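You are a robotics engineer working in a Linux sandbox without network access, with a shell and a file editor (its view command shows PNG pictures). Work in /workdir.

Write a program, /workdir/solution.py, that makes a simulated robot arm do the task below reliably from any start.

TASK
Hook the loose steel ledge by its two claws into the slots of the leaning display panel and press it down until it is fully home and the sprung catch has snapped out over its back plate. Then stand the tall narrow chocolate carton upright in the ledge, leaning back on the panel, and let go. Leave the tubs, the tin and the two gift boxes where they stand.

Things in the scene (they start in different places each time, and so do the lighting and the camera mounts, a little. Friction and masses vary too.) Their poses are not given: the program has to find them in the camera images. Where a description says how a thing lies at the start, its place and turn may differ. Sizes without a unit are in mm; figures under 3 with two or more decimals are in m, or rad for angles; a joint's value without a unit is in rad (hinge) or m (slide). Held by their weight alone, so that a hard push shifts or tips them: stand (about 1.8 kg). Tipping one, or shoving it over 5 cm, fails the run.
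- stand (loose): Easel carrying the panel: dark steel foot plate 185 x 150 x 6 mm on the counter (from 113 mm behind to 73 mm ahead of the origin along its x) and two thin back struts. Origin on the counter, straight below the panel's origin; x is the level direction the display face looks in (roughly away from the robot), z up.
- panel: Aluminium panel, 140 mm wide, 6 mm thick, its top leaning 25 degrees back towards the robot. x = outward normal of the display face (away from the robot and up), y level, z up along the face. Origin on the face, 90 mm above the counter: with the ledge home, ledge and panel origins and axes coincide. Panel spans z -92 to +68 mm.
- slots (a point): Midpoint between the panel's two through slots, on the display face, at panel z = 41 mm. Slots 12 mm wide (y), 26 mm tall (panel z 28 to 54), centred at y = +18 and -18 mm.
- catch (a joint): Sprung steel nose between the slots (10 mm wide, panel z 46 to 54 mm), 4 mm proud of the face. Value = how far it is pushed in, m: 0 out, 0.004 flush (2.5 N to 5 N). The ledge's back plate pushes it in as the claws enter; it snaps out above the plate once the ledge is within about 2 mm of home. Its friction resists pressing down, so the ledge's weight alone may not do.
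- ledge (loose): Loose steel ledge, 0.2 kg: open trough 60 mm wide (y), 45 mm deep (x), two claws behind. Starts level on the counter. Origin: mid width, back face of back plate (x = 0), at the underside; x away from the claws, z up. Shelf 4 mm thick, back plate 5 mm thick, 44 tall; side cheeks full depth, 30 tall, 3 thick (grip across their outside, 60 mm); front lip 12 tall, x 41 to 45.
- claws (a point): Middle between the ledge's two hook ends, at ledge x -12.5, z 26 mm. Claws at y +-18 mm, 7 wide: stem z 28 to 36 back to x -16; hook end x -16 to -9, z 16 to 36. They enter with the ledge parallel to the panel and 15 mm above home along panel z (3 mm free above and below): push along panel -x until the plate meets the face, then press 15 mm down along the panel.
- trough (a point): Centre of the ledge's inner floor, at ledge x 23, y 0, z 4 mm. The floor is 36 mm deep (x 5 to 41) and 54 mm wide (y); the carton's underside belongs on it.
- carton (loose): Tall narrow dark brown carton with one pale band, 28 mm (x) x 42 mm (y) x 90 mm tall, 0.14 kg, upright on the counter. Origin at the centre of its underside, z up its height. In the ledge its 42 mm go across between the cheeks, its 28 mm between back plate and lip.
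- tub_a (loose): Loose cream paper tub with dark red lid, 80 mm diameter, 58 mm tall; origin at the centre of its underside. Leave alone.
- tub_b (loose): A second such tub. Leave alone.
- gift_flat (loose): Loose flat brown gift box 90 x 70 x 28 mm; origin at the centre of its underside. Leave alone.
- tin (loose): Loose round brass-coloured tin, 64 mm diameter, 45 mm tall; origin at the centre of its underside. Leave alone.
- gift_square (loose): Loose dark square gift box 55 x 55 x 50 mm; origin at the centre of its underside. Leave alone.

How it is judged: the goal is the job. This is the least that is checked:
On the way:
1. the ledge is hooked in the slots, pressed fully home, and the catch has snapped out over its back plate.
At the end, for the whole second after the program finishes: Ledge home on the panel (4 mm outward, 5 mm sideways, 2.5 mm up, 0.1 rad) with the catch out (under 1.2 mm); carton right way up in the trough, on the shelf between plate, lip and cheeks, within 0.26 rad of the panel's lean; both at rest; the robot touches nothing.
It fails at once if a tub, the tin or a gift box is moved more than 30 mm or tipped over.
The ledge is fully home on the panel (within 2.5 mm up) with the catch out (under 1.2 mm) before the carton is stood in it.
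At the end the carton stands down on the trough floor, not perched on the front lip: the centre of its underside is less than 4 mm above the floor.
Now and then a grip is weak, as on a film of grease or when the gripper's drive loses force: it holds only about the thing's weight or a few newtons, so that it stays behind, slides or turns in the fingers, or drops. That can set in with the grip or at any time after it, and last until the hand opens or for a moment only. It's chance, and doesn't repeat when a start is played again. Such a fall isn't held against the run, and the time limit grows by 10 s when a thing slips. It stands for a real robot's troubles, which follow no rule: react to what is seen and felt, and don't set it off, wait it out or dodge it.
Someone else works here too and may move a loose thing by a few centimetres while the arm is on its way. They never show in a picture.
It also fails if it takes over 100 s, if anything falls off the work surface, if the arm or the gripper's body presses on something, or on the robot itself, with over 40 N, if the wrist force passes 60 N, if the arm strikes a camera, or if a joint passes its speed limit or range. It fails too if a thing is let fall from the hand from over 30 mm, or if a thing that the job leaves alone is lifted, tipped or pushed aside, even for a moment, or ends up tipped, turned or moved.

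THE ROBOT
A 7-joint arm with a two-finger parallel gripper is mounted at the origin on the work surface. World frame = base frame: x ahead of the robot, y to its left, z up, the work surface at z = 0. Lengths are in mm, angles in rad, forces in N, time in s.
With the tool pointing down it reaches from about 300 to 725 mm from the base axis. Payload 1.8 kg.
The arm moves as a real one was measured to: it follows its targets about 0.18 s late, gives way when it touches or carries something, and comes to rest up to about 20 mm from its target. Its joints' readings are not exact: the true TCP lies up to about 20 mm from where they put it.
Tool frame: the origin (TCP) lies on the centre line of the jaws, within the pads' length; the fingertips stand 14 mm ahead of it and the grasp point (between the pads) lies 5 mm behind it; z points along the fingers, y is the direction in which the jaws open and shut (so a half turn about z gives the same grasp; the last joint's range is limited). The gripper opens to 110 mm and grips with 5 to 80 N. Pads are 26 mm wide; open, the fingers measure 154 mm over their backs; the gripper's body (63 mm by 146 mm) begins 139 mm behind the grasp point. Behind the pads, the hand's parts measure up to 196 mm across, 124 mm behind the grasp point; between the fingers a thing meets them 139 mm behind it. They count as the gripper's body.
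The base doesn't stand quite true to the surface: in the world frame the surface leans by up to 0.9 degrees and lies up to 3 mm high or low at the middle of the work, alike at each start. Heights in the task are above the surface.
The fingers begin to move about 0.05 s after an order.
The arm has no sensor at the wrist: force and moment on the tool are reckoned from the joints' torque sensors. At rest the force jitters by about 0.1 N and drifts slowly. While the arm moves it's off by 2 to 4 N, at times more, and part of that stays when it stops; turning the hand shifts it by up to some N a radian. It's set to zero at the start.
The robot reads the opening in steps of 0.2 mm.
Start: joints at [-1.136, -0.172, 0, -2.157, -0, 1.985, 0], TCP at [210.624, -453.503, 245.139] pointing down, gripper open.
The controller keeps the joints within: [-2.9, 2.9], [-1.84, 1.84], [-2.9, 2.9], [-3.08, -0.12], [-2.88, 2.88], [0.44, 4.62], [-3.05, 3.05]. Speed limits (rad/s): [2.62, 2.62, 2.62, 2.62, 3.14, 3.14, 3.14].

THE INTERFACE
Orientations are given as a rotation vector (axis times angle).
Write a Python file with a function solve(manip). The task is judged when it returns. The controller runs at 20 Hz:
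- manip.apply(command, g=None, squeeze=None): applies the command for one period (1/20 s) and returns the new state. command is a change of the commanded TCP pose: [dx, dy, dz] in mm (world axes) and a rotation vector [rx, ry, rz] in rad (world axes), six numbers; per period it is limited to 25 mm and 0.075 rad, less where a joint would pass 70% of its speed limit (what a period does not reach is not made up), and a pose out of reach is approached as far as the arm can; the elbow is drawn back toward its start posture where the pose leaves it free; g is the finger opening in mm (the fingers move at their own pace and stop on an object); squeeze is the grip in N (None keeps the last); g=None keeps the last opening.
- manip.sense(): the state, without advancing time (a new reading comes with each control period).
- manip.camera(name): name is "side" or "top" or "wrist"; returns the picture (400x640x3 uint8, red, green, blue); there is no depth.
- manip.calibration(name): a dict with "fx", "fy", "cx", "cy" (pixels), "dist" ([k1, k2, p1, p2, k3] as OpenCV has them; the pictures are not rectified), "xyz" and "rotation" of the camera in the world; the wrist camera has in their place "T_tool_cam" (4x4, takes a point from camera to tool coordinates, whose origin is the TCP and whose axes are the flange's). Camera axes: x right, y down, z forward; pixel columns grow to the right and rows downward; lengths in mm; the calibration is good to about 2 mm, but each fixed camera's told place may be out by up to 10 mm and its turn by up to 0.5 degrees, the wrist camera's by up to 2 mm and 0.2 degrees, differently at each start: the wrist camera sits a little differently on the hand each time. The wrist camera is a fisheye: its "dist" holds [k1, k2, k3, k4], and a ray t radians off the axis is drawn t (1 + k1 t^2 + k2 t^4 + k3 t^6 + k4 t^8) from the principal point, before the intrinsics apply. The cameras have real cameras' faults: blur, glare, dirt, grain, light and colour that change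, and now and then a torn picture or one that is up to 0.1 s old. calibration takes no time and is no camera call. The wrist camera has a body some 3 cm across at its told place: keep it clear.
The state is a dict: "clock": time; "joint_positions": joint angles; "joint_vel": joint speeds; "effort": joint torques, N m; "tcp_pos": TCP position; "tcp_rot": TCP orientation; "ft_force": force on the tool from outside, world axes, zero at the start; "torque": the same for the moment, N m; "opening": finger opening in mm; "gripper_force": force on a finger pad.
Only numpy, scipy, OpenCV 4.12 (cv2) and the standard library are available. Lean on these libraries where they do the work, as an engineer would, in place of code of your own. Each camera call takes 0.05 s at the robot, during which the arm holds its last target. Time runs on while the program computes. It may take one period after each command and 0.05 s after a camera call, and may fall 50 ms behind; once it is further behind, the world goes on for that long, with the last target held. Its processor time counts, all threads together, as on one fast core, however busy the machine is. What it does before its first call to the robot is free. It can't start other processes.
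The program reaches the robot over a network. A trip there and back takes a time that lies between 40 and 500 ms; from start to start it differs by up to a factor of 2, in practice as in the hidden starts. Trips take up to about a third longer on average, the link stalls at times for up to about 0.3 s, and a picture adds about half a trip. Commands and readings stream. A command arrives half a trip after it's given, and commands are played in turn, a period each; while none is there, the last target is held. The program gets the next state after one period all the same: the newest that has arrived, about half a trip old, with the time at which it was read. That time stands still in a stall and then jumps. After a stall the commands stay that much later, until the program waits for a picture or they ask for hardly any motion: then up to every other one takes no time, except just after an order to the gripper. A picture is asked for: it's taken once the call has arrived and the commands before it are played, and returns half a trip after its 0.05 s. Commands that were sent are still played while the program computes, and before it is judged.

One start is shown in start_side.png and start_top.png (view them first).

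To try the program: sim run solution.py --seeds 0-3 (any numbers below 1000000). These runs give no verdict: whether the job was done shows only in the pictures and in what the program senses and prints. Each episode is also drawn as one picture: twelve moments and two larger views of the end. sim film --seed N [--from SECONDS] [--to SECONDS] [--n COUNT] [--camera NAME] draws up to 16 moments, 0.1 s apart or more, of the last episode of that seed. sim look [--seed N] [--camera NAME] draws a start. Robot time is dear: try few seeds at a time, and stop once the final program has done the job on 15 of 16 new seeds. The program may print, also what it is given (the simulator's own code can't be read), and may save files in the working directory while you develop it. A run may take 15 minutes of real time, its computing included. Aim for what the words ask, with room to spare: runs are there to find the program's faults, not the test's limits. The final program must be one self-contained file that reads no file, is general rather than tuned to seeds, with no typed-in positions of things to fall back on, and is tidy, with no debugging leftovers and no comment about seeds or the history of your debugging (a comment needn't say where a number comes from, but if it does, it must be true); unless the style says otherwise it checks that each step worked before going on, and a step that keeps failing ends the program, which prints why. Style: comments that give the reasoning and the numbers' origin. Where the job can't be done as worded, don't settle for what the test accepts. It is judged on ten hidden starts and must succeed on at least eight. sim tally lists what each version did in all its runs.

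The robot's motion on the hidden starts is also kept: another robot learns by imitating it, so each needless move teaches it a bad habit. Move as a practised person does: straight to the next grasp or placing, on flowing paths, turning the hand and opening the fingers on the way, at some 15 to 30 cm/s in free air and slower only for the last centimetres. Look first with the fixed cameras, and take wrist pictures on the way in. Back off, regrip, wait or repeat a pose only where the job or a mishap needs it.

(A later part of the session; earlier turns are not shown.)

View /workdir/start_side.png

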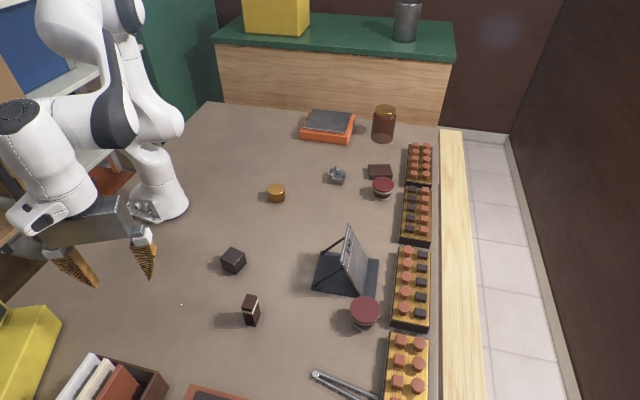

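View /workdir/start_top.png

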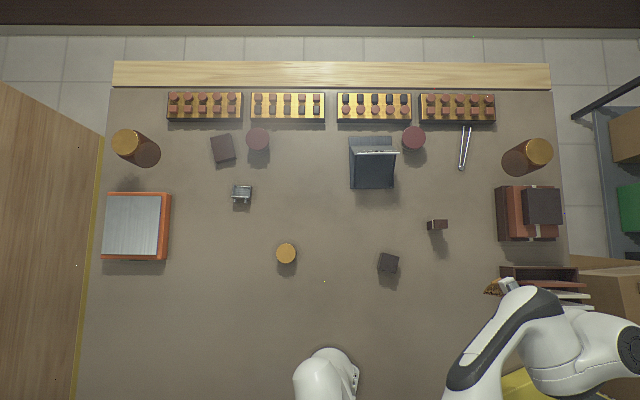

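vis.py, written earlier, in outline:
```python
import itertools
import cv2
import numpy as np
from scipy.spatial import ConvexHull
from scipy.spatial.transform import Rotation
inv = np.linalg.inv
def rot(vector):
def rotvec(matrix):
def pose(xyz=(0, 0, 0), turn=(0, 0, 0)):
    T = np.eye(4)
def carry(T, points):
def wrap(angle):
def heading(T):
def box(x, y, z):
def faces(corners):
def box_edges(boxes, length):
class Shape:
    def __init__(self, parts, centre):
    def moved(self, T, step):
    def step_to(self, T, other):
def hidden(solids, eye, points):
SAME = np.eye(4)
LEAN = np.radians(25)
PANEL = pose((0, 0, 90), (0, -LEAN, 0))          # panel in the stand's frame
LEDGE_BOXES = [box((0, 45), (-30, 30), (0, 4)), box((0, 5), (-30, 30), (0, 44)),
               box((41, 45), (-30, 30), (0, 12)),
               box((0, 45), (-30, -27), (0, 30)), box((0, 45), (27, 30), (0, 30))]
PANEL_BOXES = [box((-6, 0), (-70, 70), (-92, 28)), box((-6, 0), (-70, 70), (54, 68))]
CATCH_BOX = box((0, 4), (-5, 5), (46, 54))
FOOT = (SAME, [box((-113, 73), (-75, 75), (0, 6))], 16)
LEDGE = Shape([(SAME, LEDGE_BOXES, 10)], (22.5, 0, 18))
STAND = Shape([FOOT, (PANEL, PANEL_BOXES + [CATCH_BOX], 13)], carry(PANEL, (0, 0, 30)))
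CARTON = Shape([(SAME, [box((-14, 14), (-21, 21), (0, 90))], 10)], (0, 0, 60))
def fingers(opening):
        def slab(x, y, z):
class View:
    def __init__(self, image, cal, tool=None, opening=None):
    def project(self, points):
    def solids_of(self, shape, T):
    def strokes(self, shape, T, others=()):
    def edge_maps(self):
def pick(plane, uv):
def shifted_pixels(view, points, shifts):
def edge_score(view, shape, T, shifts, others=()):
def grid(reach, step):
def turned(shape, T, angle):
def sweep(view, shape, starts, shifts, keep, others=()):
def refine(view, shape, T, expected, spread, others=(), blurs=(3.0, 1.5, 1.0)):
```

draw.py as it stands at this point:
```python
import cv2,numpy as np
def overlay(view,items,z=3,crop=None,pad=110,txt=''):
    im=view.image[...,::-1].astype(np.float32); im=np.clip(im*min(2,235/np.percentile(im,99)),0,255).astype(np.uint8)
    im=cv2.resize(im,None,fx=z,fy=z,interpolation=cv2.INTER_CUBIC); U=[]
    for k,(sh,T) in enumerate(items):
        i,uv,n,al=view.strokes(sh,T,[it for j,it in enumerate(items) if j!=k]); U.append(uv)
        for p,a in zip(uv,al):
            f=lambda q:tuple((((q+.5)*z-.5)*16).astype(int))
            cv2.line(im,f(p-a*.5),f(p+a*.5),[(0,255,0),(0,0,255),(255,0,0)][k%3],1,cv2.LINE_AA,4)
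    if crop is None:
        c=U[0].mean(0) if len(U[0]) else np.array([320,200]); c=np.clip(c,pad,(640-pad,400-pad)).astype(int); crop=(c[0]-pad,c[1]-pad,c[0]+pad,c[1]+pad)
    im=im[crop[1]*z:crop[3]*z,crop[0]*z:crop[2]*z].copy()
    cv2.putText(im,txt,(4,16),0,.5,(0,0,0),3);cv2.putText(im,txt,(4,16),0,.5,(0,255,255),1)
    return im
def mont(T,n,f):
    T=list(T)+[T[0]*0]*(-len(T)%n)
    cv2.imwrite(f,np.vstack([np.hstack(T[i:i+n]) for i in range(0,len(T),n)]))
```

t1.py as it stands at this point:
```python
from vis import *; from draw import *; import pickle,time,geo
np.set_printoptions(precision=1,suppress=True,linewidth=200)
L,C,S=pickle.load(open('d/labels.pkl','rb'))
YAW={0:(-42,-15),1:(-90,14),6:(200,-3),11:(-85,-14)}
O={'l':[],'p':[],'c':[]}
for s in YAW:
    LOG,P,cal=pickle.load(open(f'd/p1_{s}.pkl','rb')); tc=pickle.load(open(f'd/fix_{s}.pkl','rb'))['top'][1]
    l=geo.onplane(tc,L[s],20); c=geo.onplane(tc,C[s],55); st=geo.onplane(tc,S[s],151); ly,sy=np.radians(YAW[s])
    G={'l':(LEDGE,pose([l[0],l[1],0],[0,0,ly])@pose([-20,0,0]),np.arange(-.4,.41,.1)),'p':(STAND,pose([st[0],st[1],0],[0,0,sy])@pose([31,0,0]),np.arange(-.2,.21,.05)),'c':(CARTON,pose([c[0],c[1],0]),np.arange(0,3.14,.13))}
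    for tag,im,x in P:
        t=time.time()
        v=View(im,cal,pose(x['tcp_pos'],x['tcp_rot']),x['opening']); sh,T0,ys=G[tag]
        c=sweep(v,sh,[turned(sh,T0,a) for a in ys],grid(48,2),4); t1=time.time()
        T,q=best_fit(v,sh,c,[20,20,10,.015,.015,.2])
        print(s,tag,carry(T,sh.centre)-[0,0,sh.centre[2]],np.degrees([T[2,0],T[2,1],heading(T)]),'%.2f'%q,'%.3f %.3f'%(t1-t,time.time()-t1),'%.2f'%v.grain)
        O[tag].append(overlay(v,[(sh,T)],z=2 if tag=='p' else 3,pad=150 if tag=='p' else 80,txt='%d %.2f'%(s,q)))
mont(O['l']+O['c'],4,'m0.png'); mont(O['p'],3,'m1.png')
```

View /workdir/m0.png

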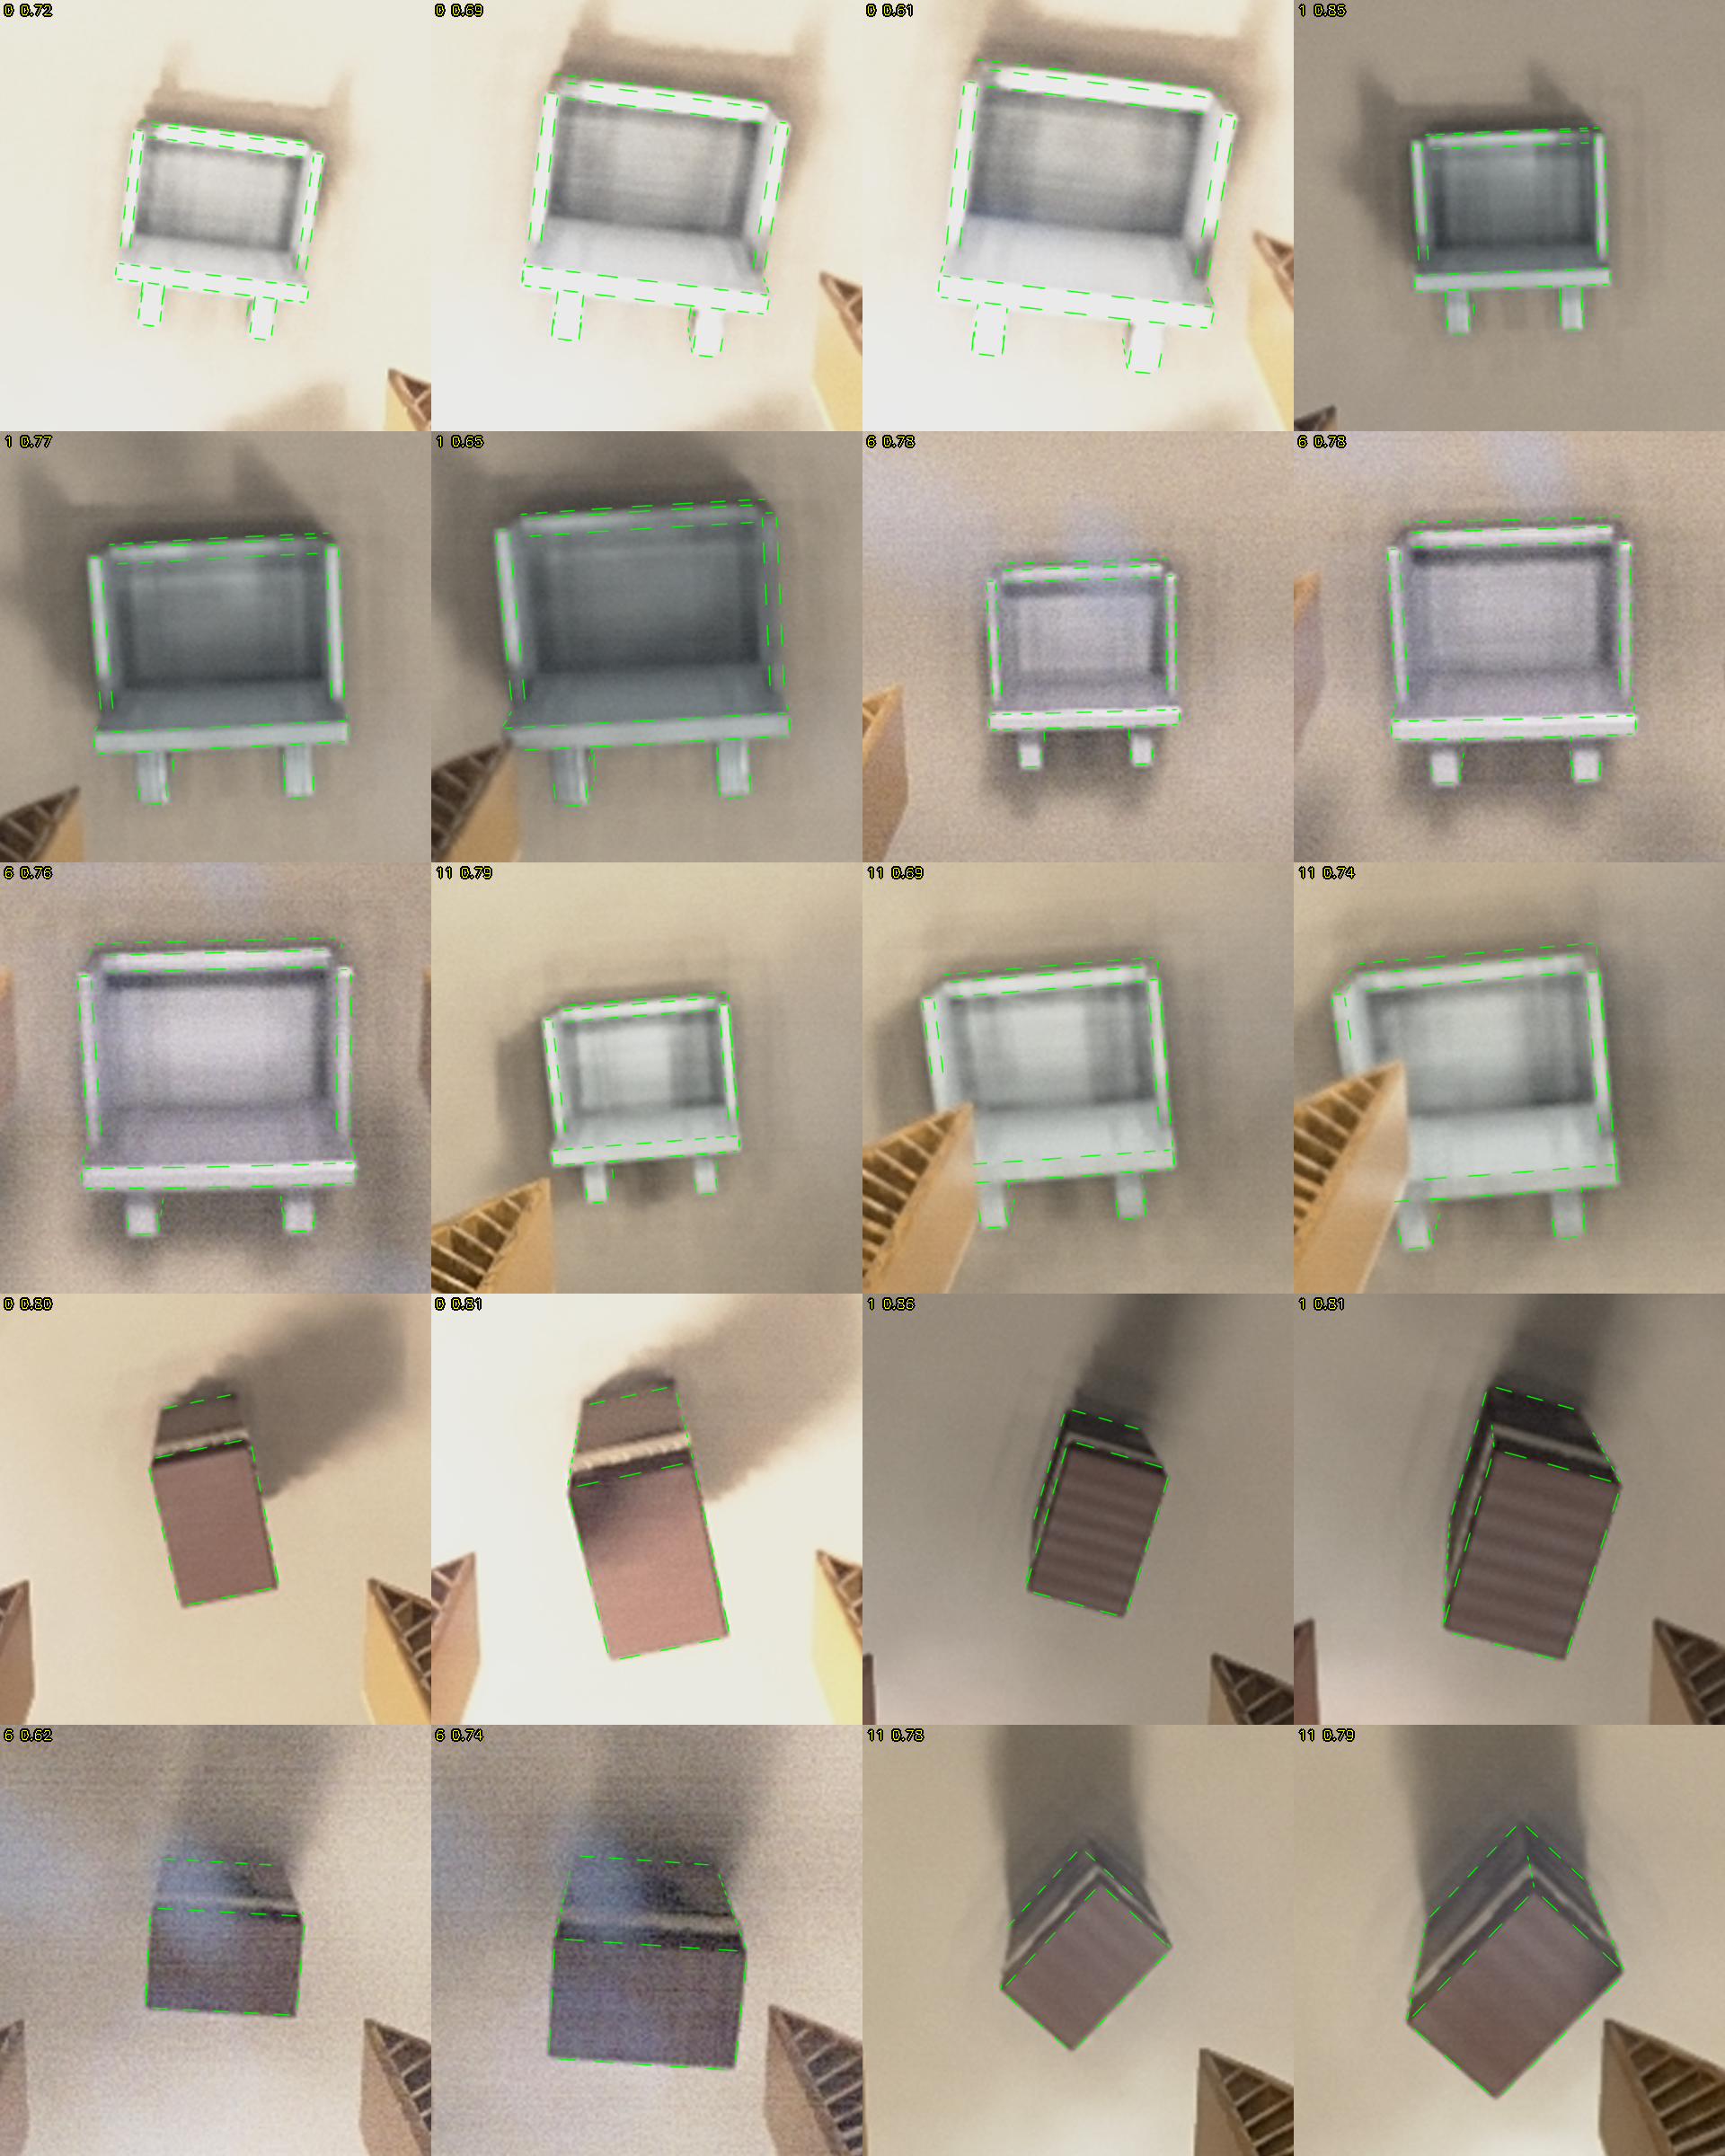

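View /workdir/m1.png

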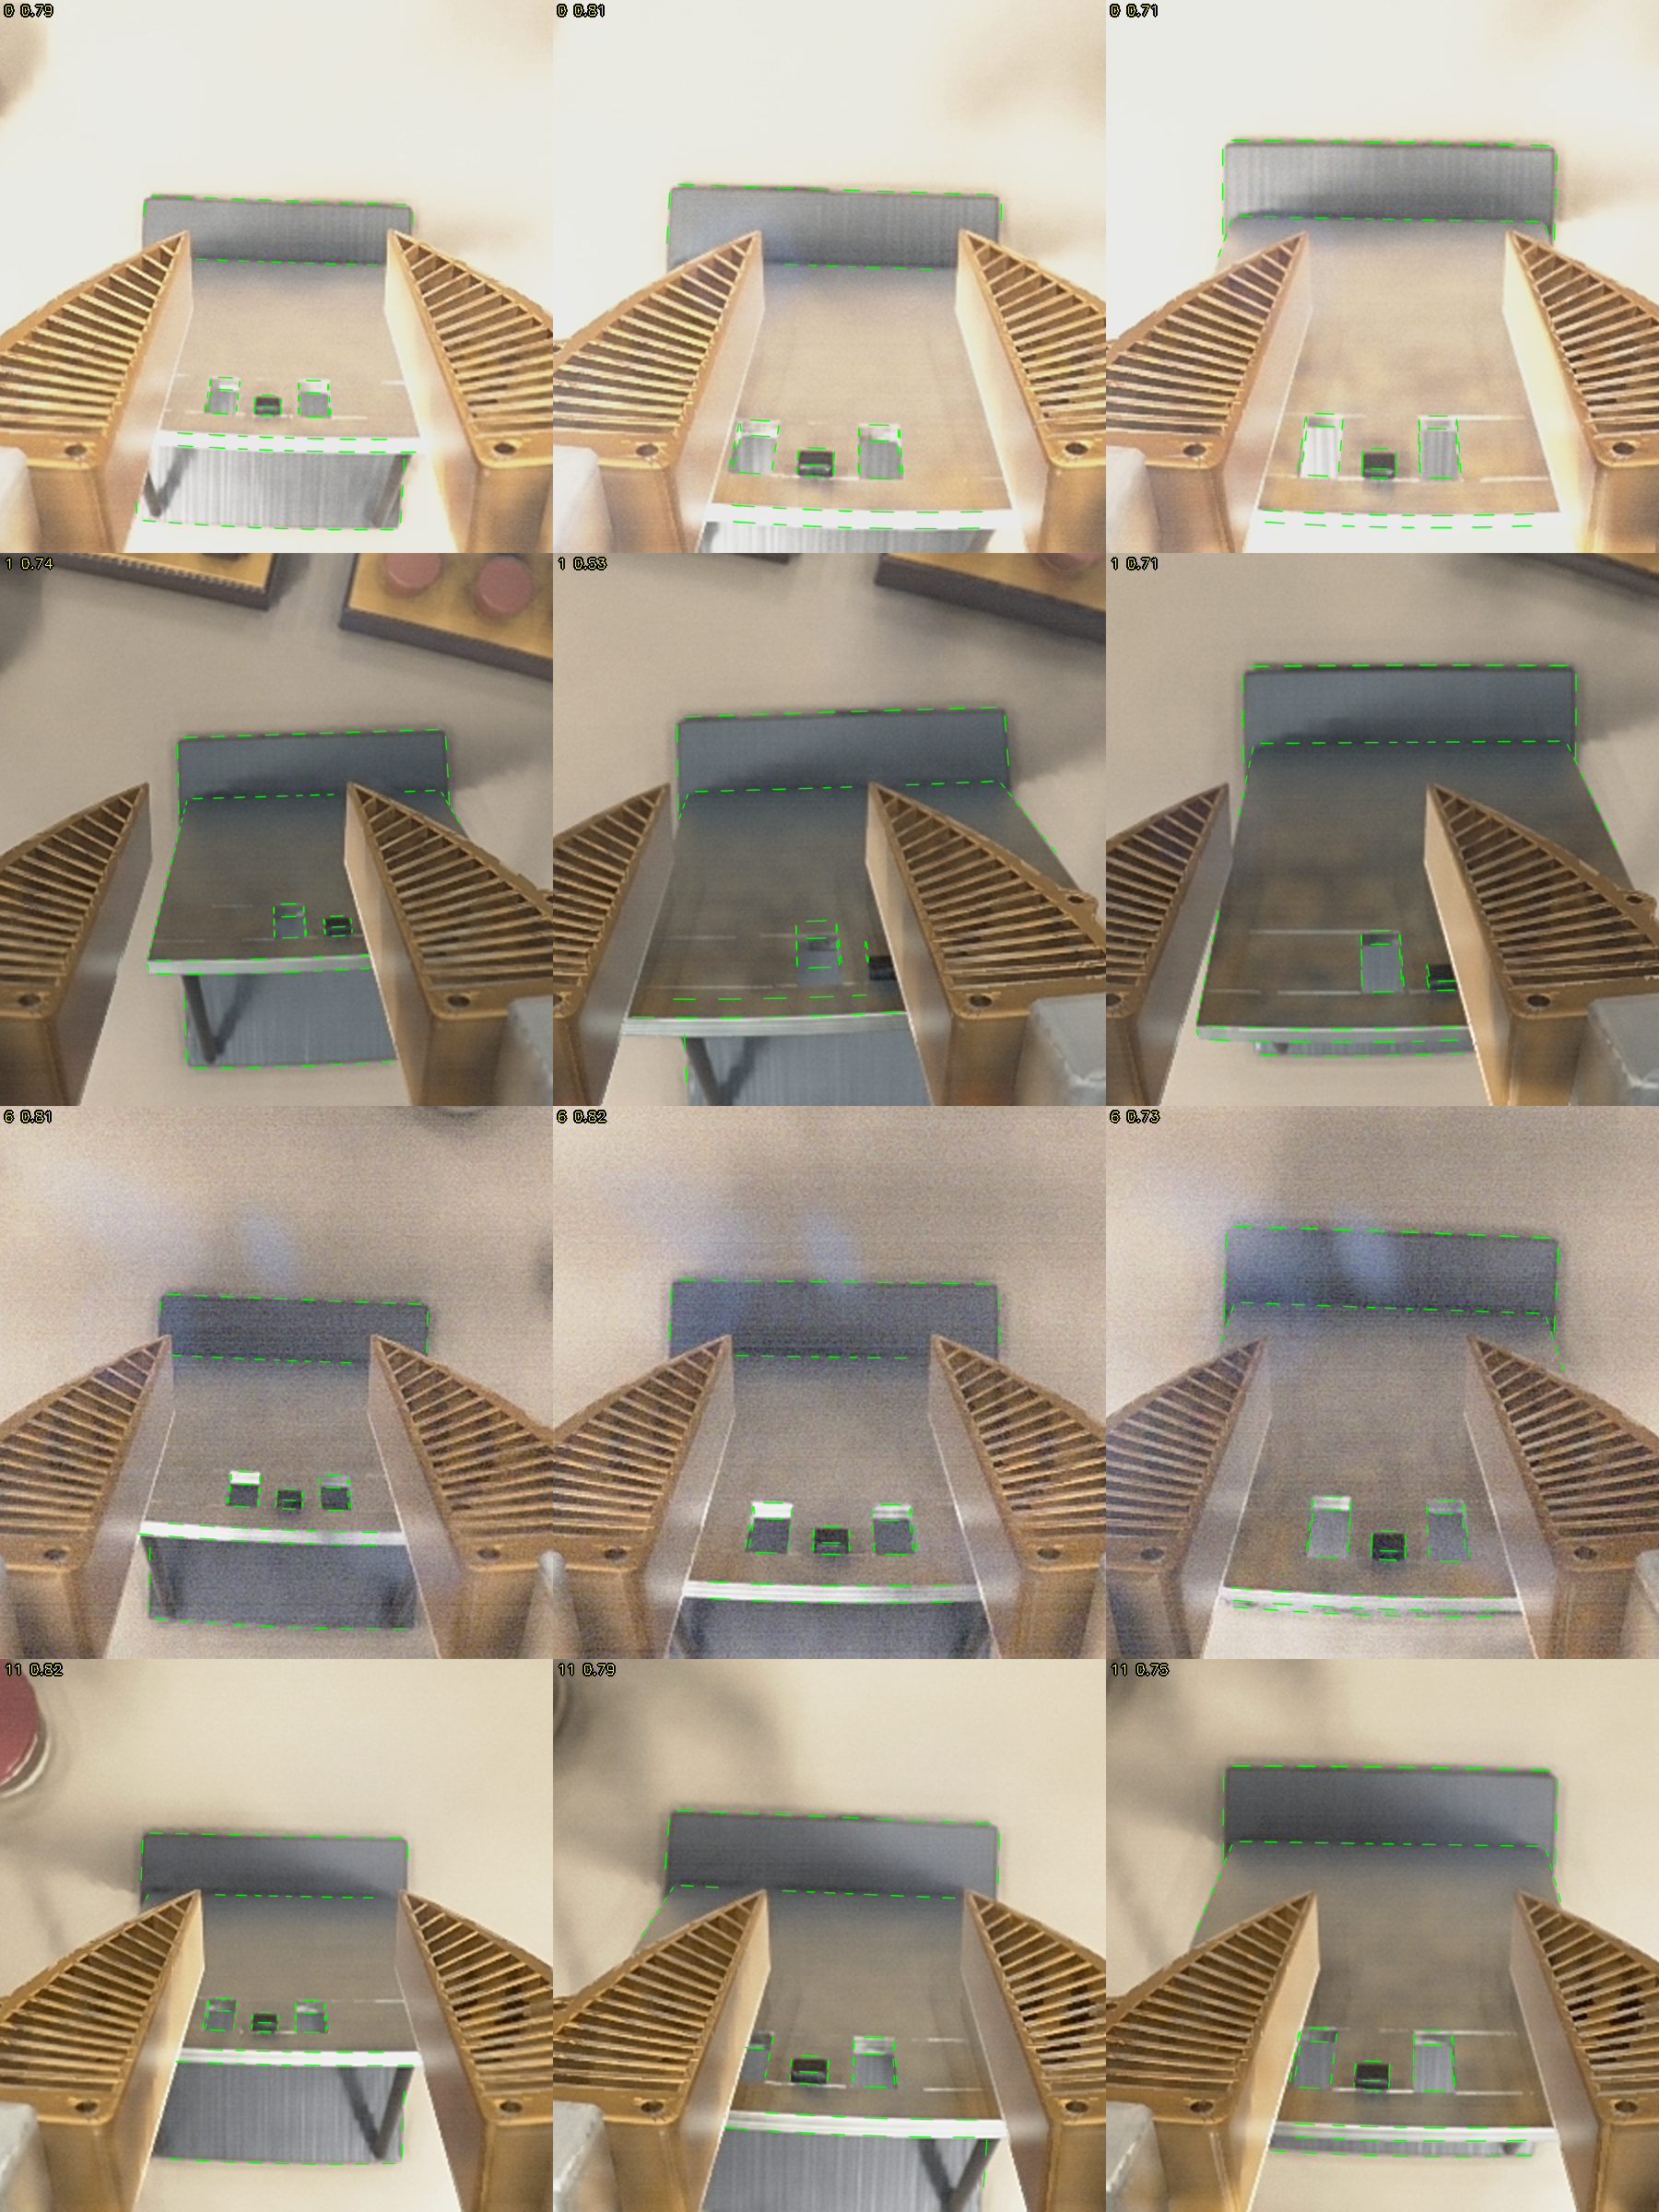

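```bash
cd /workdir; cat >> vis.py <<'E'


# ---------------------------------------------------------------- the fixed cameras

def counter_map(view, plane, height, step=4):
    """An image plane resampled on the level `height` above the counter, over the arm's reach."""
    x, y = np.meshgrid(np.arange(100, 800, step), np.arange(-700, 700, step), indexing="ij")
    points = np.stack([x, y, np.full_like(x, height)], -1).astype(float)
    return points, pick(plane, view.project(points))


def spots(view, plane, height, size, keep):
    """Places within reach where the plane stands out most as a blob of about this size."""
    points, flat = counter_map(view, plane, height)
    blob = cv2.GaussianBlur(flat, (0, 0), size / 16) - cv2.GaussianBlur(flat, (0, 0), size / 6)
    radius = np.hypot(points[..., 0], points[..., 1])
    peak = (blob == cv2.dilate(blob, np.ones((13, 13)))) & (radius > 280) & (radius < 770)
    return points[peak][np.argsort(-blob[peak])[:keep]] * (1, 1, 0)


def upright(shape, xy, yaw):
    return pose((xy[0], xy[1], 0), (0, 0, yaw)) @ pose(-shape.centre * (1, 1, 0))


def line(a, b, count):
    return np.linspace(a, b, count)


def likeness(view, plane, T, points, pattern, shifts, noise):
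    """Correlation of the plane, sampled at the points, with a pattern, for each shift of T."""
    values = pick(plane, shifted_pixels(view, carry(T, points), shifts))
    values = values - values.mean(1, keepdims=True)
    pattern = (pattern - pattern.mean()) / pattern.std()
    return values @ pattern / len(pattern) / np.sqrt((values ** 2).mean(1) + noise ** 2)


RIMS = np.vstack([line((2.5, -28, 44), (2.5, 28, 44), 12), line((43, -24, 12), (43, 24, 12), 6)]
                 + [line((9, y, 30), (43, y, 30), 6) for y in (-28.5, 28.5)]
                 + [line((-6, y, 36), (-14, y, 36), 7) for y in (-18, 18)])
FLOOR = box((12, 23, 34), (-18, -6, 6, 18), (15,))
AROUND = np.vstack([line((54, -30, 8), (54, 30, 8), 8), box((-9, -14), (-29, -6, 0, 6, 29), (36,)),
                    line((-24, -24, 30), (-24, 24, 30), 6)] + [line((0, y, 22), (45, y, 22), 6) for y in (-39, 39)])


def find_ledge(top):
    """From above the ledge is a bluish patch with bright rims and claws, about 18 pixels wide."""
    light, blue = top.smooth[..., 0], -top.smooth[..., 1]
    ridge = light - cv2.GaussianBlur(light, (0, 0), 1.6)
    blue = cv2.GaussianBlur(blue, (0, 0), 0.8)
    tint = blue / (cv2.GaussianBlur(light, (0, 0), 12) + 20) * 140
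    points = np.vstack([RIMS, FLOOR, AROUND])
    rim = np.arange(len(points)) < len(RIMS)
    steel = np.arange(len(points)) < len(RIMS) + len(FLOOR)
    bright = cv2.GaussianBlur(np.maximum(ridge, 0), (0, 0), 1.0)

    def best(xy, yaws, shifts):
        starts = [upright(LEDGE, xy, yaw) for yaw in yaws]
        scores = np.array([likeness(top, ridge, T, points, rim * 1.0, shifts, 2)
                           + 0.7 * likeness(top, blue, T, points, steel * 1.0, shifts, 2) for T in starts])
        a, b = np.unravel_index(scores.argmax(), scores.shape)
        return pose(shifts[b]) @ starts[a], scores[a, b]

    return sorted((best(xy, np.arange(0, 2 * np.pi, 0.15), grid(12, 2)) for xy in spots(top, tint + 3 * bright, 20, 60, 6)),
                  key=lambda found: -found[1])


def joint_sweep(top, side, shape, starts, shifts, score):
    """Best pose in the top picture that the side picture bears out.

    The two calibrations may disagree by about 20 mm, so the side score may come from that far off.
    """
    size = int(np.sqrt(len(shifts)))
    slack = np.ones((2 * int(20 / abs(shifts[1, 1] - shifts[0, 1])) + 1,) * 2)
    scores = np.array([score(top, T, shifts) + cv2.dilate(score(side, T, shifts).reshape(size, size), slack).ravel()
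                       for T in starts])
    a, b = np.unravel_index(scores.argmax(), scores.shape)
    return pose(shifts[b]) @ starts[a], scores[a, b]


def find_stand(top, side):
    dark = -np.log(top.smooth[..., 0].clip(5)) - top.smooth[..., 1] / 40
    shifts = grid(60, 4)
    found = []
    for xy in spots(top, dark, 10, 170, 3):
        starts = [upright(STAND, xy + (20, 0, 0), yaw) for yaw in np.arange(-0.7, 0.71, 0.07)]
        found.append(joint_sweep(top, side, STAND, starts, shifts, lambda v, T, s: edge_score(v, STAND, T, s)))
    return sorted(found, key=lambda f: -f[1])


def carton_score(view, T, shifts):
    """Outline, plus a dark lid and dark sides with a pale band on the faces turned to the camera."""
    eye = carry(inv(T), view.eye)
    sides = np.vstack([box((14 * np.sign(eye[0]),), (-14, -5, 5, 14), (0,)), box((-7, 0, 7), (21 * np.sign(eye[1]),), (0,))])
    dark = np.vstack([box((-8, 8), (-14, 0, 14), (90,))] + [sides + (0, 0, z) for z in (20, 40)])
    band = sides + (0, 0, BAND)
    ring = np.linspace(0, 2 * np.pi, 24, endpoint=False)
    hull = cv2.convexHull(carry(pose((0, 0, 0)), eye + (CARTON.corners[0] - eye) * (eye[2] / (eye[2] - CARTON.corners[0][:, 2:])))[:, :2].astype(np.float32))[:, 0]
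    edge = np.vstack([hull, (hull + np.roll(hull, 1, 0)) / 2])
    out = edge - edge.mean(0)
    around = np.c_[edge + 8 * out / np.linalg.norm(out, axis=1, keepdims=True), np.zeros(len(edge))]
    points = np.vstack([dark, band, around])
    pattern = (np.arange(len(points)) >= len(dark)) * 1.0
    return edge_score(view, CARTON, T, shifts) + likeness(view, view.smooth[..., 0], T, points, pattern, shifts, 4)


BAND = 69


def find_carton(top, side):
    dark = -np.log(top.smooth[..., 0].clip(5))
    shifts = grid(27, 3)
    found = []
    for xy in spots(top, dark, 55, 50, 8):
        starts = [upright(CARTON, xy, yaw) for yaw in np.arange(0, np.pi, 0.2)]
        found.append(joint_sweep(top, side, CARTON, starts, shifts, carton_score))
    return sorted(found, key=lambda f: -f[1])
E
cat > t2.py <<'E'
from vis import *; from draw import *; import pickle,time,geo
np.set_printoptions(precision=2,suppress=True,linewidth=200)
L,C,S=pickle.load(open('d/labels.pkl','rb'))
O=[]
for s in range(24):
    D=pickle.load(open(f'd/fix_{s}.pkl','rb')); tc=D['top'][1]
    G=[geo.onplane(tc,L[s],20),geo.onplane(tc,S[s],151)+[16,0,0],geo.onplane(tc,C[s],55)]
    t=time.time(); top,side=View(*D['top']),View(*D['side']); top.edge_maps(); side.edge_maps(); ts=[time.time()-t]; R=[]
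    for f,a in (find_ledge,(top,)),(find_stand,(top,side)),(find_carton,(top,side)):
        t=time.time(); R.append(f(*a)); ts.append(time.time()-t)
    print(s,np.array(ts),*['| %3.0f %4.0f %.2f %.2f'%(np.linalg.norm((carry(r[0][0],sh.centre)-g)[:2]),np.degrees(heading(r[0][0])),r[0][1],r[1][1]) for r,sh,g in zip(R,(LEDGE,STAND,CARTON),G)])
    O+=[overlay(top,[(LEDGE,R[0][0][0])],z=5,pad=24,txt=str(s)),overlay(top,[(CARTON,R[2][0][0])],z=5,pad=24)]
mont(O,8,'m0.png')
E
python3 t2.py
python3 - <<'E'
from vis import *; import pickle
for s,p,y in (0,[562.9,298.1,6.9],102.8),(1,[531.1,365.8,10.1],75.2),(6,[606.6,-276.1,7.1],-4):
    LOG,P,cal=pickle.load(open(f'd/p1_{s}.pkl','rb')); tag,im,x=P[-1]
    v=View(im,cal,pose(x['tcp_pos'],x['tcp_rot']),x['opening'])
    T=pose(p,(0,0,np.radians(y)));T,q=refine(v,CARTON,T,T,[20,20,10,.015,.015,.2])
    z=np.arange(50,90,2.); pts=np.c_[0*z+(14 if s==6 else 0),0*z+(0 if s==6 else -21),z]
    print([(int(a),int(b)) for a,b in zip(z,pick(v.tones[...,0],v.project(carry(T,pts))[None])[0])])
E
```

View /workdir/m0.png

```text
0 [0.09 0.31 0.34 0.4 ] |   2  -51 1.25 0.72 |   8  -16 1.55 1.00 | 919   -0 1.84 1.57
1 [0.05 0.2  0.25 0.39] |   3  -85 1.03 0.77 |   7   16 1.65 1.02 |   2   80 2.78 1.70
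2 [0.05 0.2  0.25 0.37] |   7  -59 0.80 0.76 |   4  -12 1.32 0.94 |   1   11 2.57 1.64
3 [0.05 0.21 0.27 0.38] |   6   52 1.03 0.78 |   5    4 1.59 0.30 |   2   92 2.83 1.85
4 [0.05 0.2  0.25 0.39] |   3 -128 1.14 0.78 |   5  -16 1.46 0.85 |   3   57 2.62 1.62
5 [0.05 0.2  0.23 0.4 ] |   9   69 1.12 0.77 |   2   -8 1.71 0.50 |   2   80 2.87 2.03
6 [0.06 0.32 0.43 0.71] |   1   26 0.79 0.70 |   2   -4 1.40 0.89 |   1  172 2.75 1.56
7 [0.08 0.41 0.3  0.42] |   4   26 1.05 0.83 |   3   -8 1.62 0.40 |   2   11 2.94 1.86
8 [0.07 0.37 0.42 0.62] |   7   77 1.20 0.85 |   6    8 1.53 0.80 |   0   80 3.06 1.89
9 [0.06 0.21 0.27 0.42] |   3  129 1.11 0.68 |   9    8 1.20 0.99 |   0   -0 2.68 1.66
10 [0.05 0.21 0.26 0.41] |   5 -102 1.08 0.80 |   2  -12 1.47 0.93 |   1   11 2.55 1.70
11 [0.05 0.23 0.35 0.53] |   4   95 0.84 0.81 |   6  -16 1.62 0.31 |   3   46 2.76 1.58
12 [0.05 0.21 0.29 0.59] | 945   86 0.73 0.70 |   8  -12 1.55 0.61 |   1   23 2.95 1.94
13 [0.05 0.23 0.3  0.43] |   7   52 1.13 0.75 |   6   -8 1.39 0.92 |   3   57 2.37 1.80
14 [0.05 0.22 0.28 0.39] |   5 -102 1.20 0.78 |   5   12 1.55 0.64 | 372   -0 1.96 1.65
15 [0.05 0.21 0.28 0.41] |   4  129 1.22 0.80 |   7  -16 1.56 1.27 |   2   -0 2.71 2.30
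16 [0.05 0.22 0.31 0.66] |  15  129 0.73 0.65 |   6   -4 1.44 0.77 |   3   69 2.70 1.52
17 [0.07 0.36 0.35 0.49] |   3 -128 1.09 0.69 |   2   -4 1.67 0.93 | 356   92 1.82 1.52
18 [0.05 0.22 0.29 0.39] |   0 -111 1.15 0.72 |   2  -16 1.53 0.99 |   4   92 2.91 1.99
19 [0.05 0.21 0.26 0.37] |   3   17 1.22 0.72 |   1  -16 1.63 0.77 |   4   11 1.98 1.59
20 [0.05 0.21 0.25 0.43] |   6  138 1.18 0.83 |   2    0 1.48 1.16 |   2   23 2.87 1.68
21 [0.07 0.36 0.35 0.39] |   2 -145 1.17 0.74 |   3  -16 1.29 0.31 |   4   46 2.58 2.00
22 [0.07 0.34 0.39 0.37] |   7  163 0.91 0.84 |   6    4 1.65 1.06 |   3   46 2.76 1.95
23 [0.05 0.21 0.29 0.42] |   2 -154 1.24 0.82 |  10  -12 1.50 0.67 |   4  115 2.90 2.01
[(50, 85), (52, 81), (54, 75), (56, 70), (58, 72), (60, 94), (62, 112), (64, 130), (66, 145), (68, 144), (70, 143), (72, 143), (74, 139), (76, 111), (78, 74), (80, 56), (82, 52), (84, 52), (86, 52), (88, 51)]
[(50, 25), (52, 24), (54, 24), (56, 25), (58, 31), (60, 38), (62, 47), (64, 53), (66, 57), (68, 60), (70, 56), (72, 50), (74, 40), (76, 30), (78, 23), (80, 23), (82, 22), (84, 22), (86, 23), (88, 24)]
[(50, 47), (52, 54), (54, 61), (56, 62), (58, 59), (60, 65), (62, 74), (64, 77), (66, 83), (68, 88), (70, 91), (72, 88), (74, 73), (76, 62), (78, 48), (80, 56), (82, 49), (84, 45), (86, 58), (88, 61)]
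```

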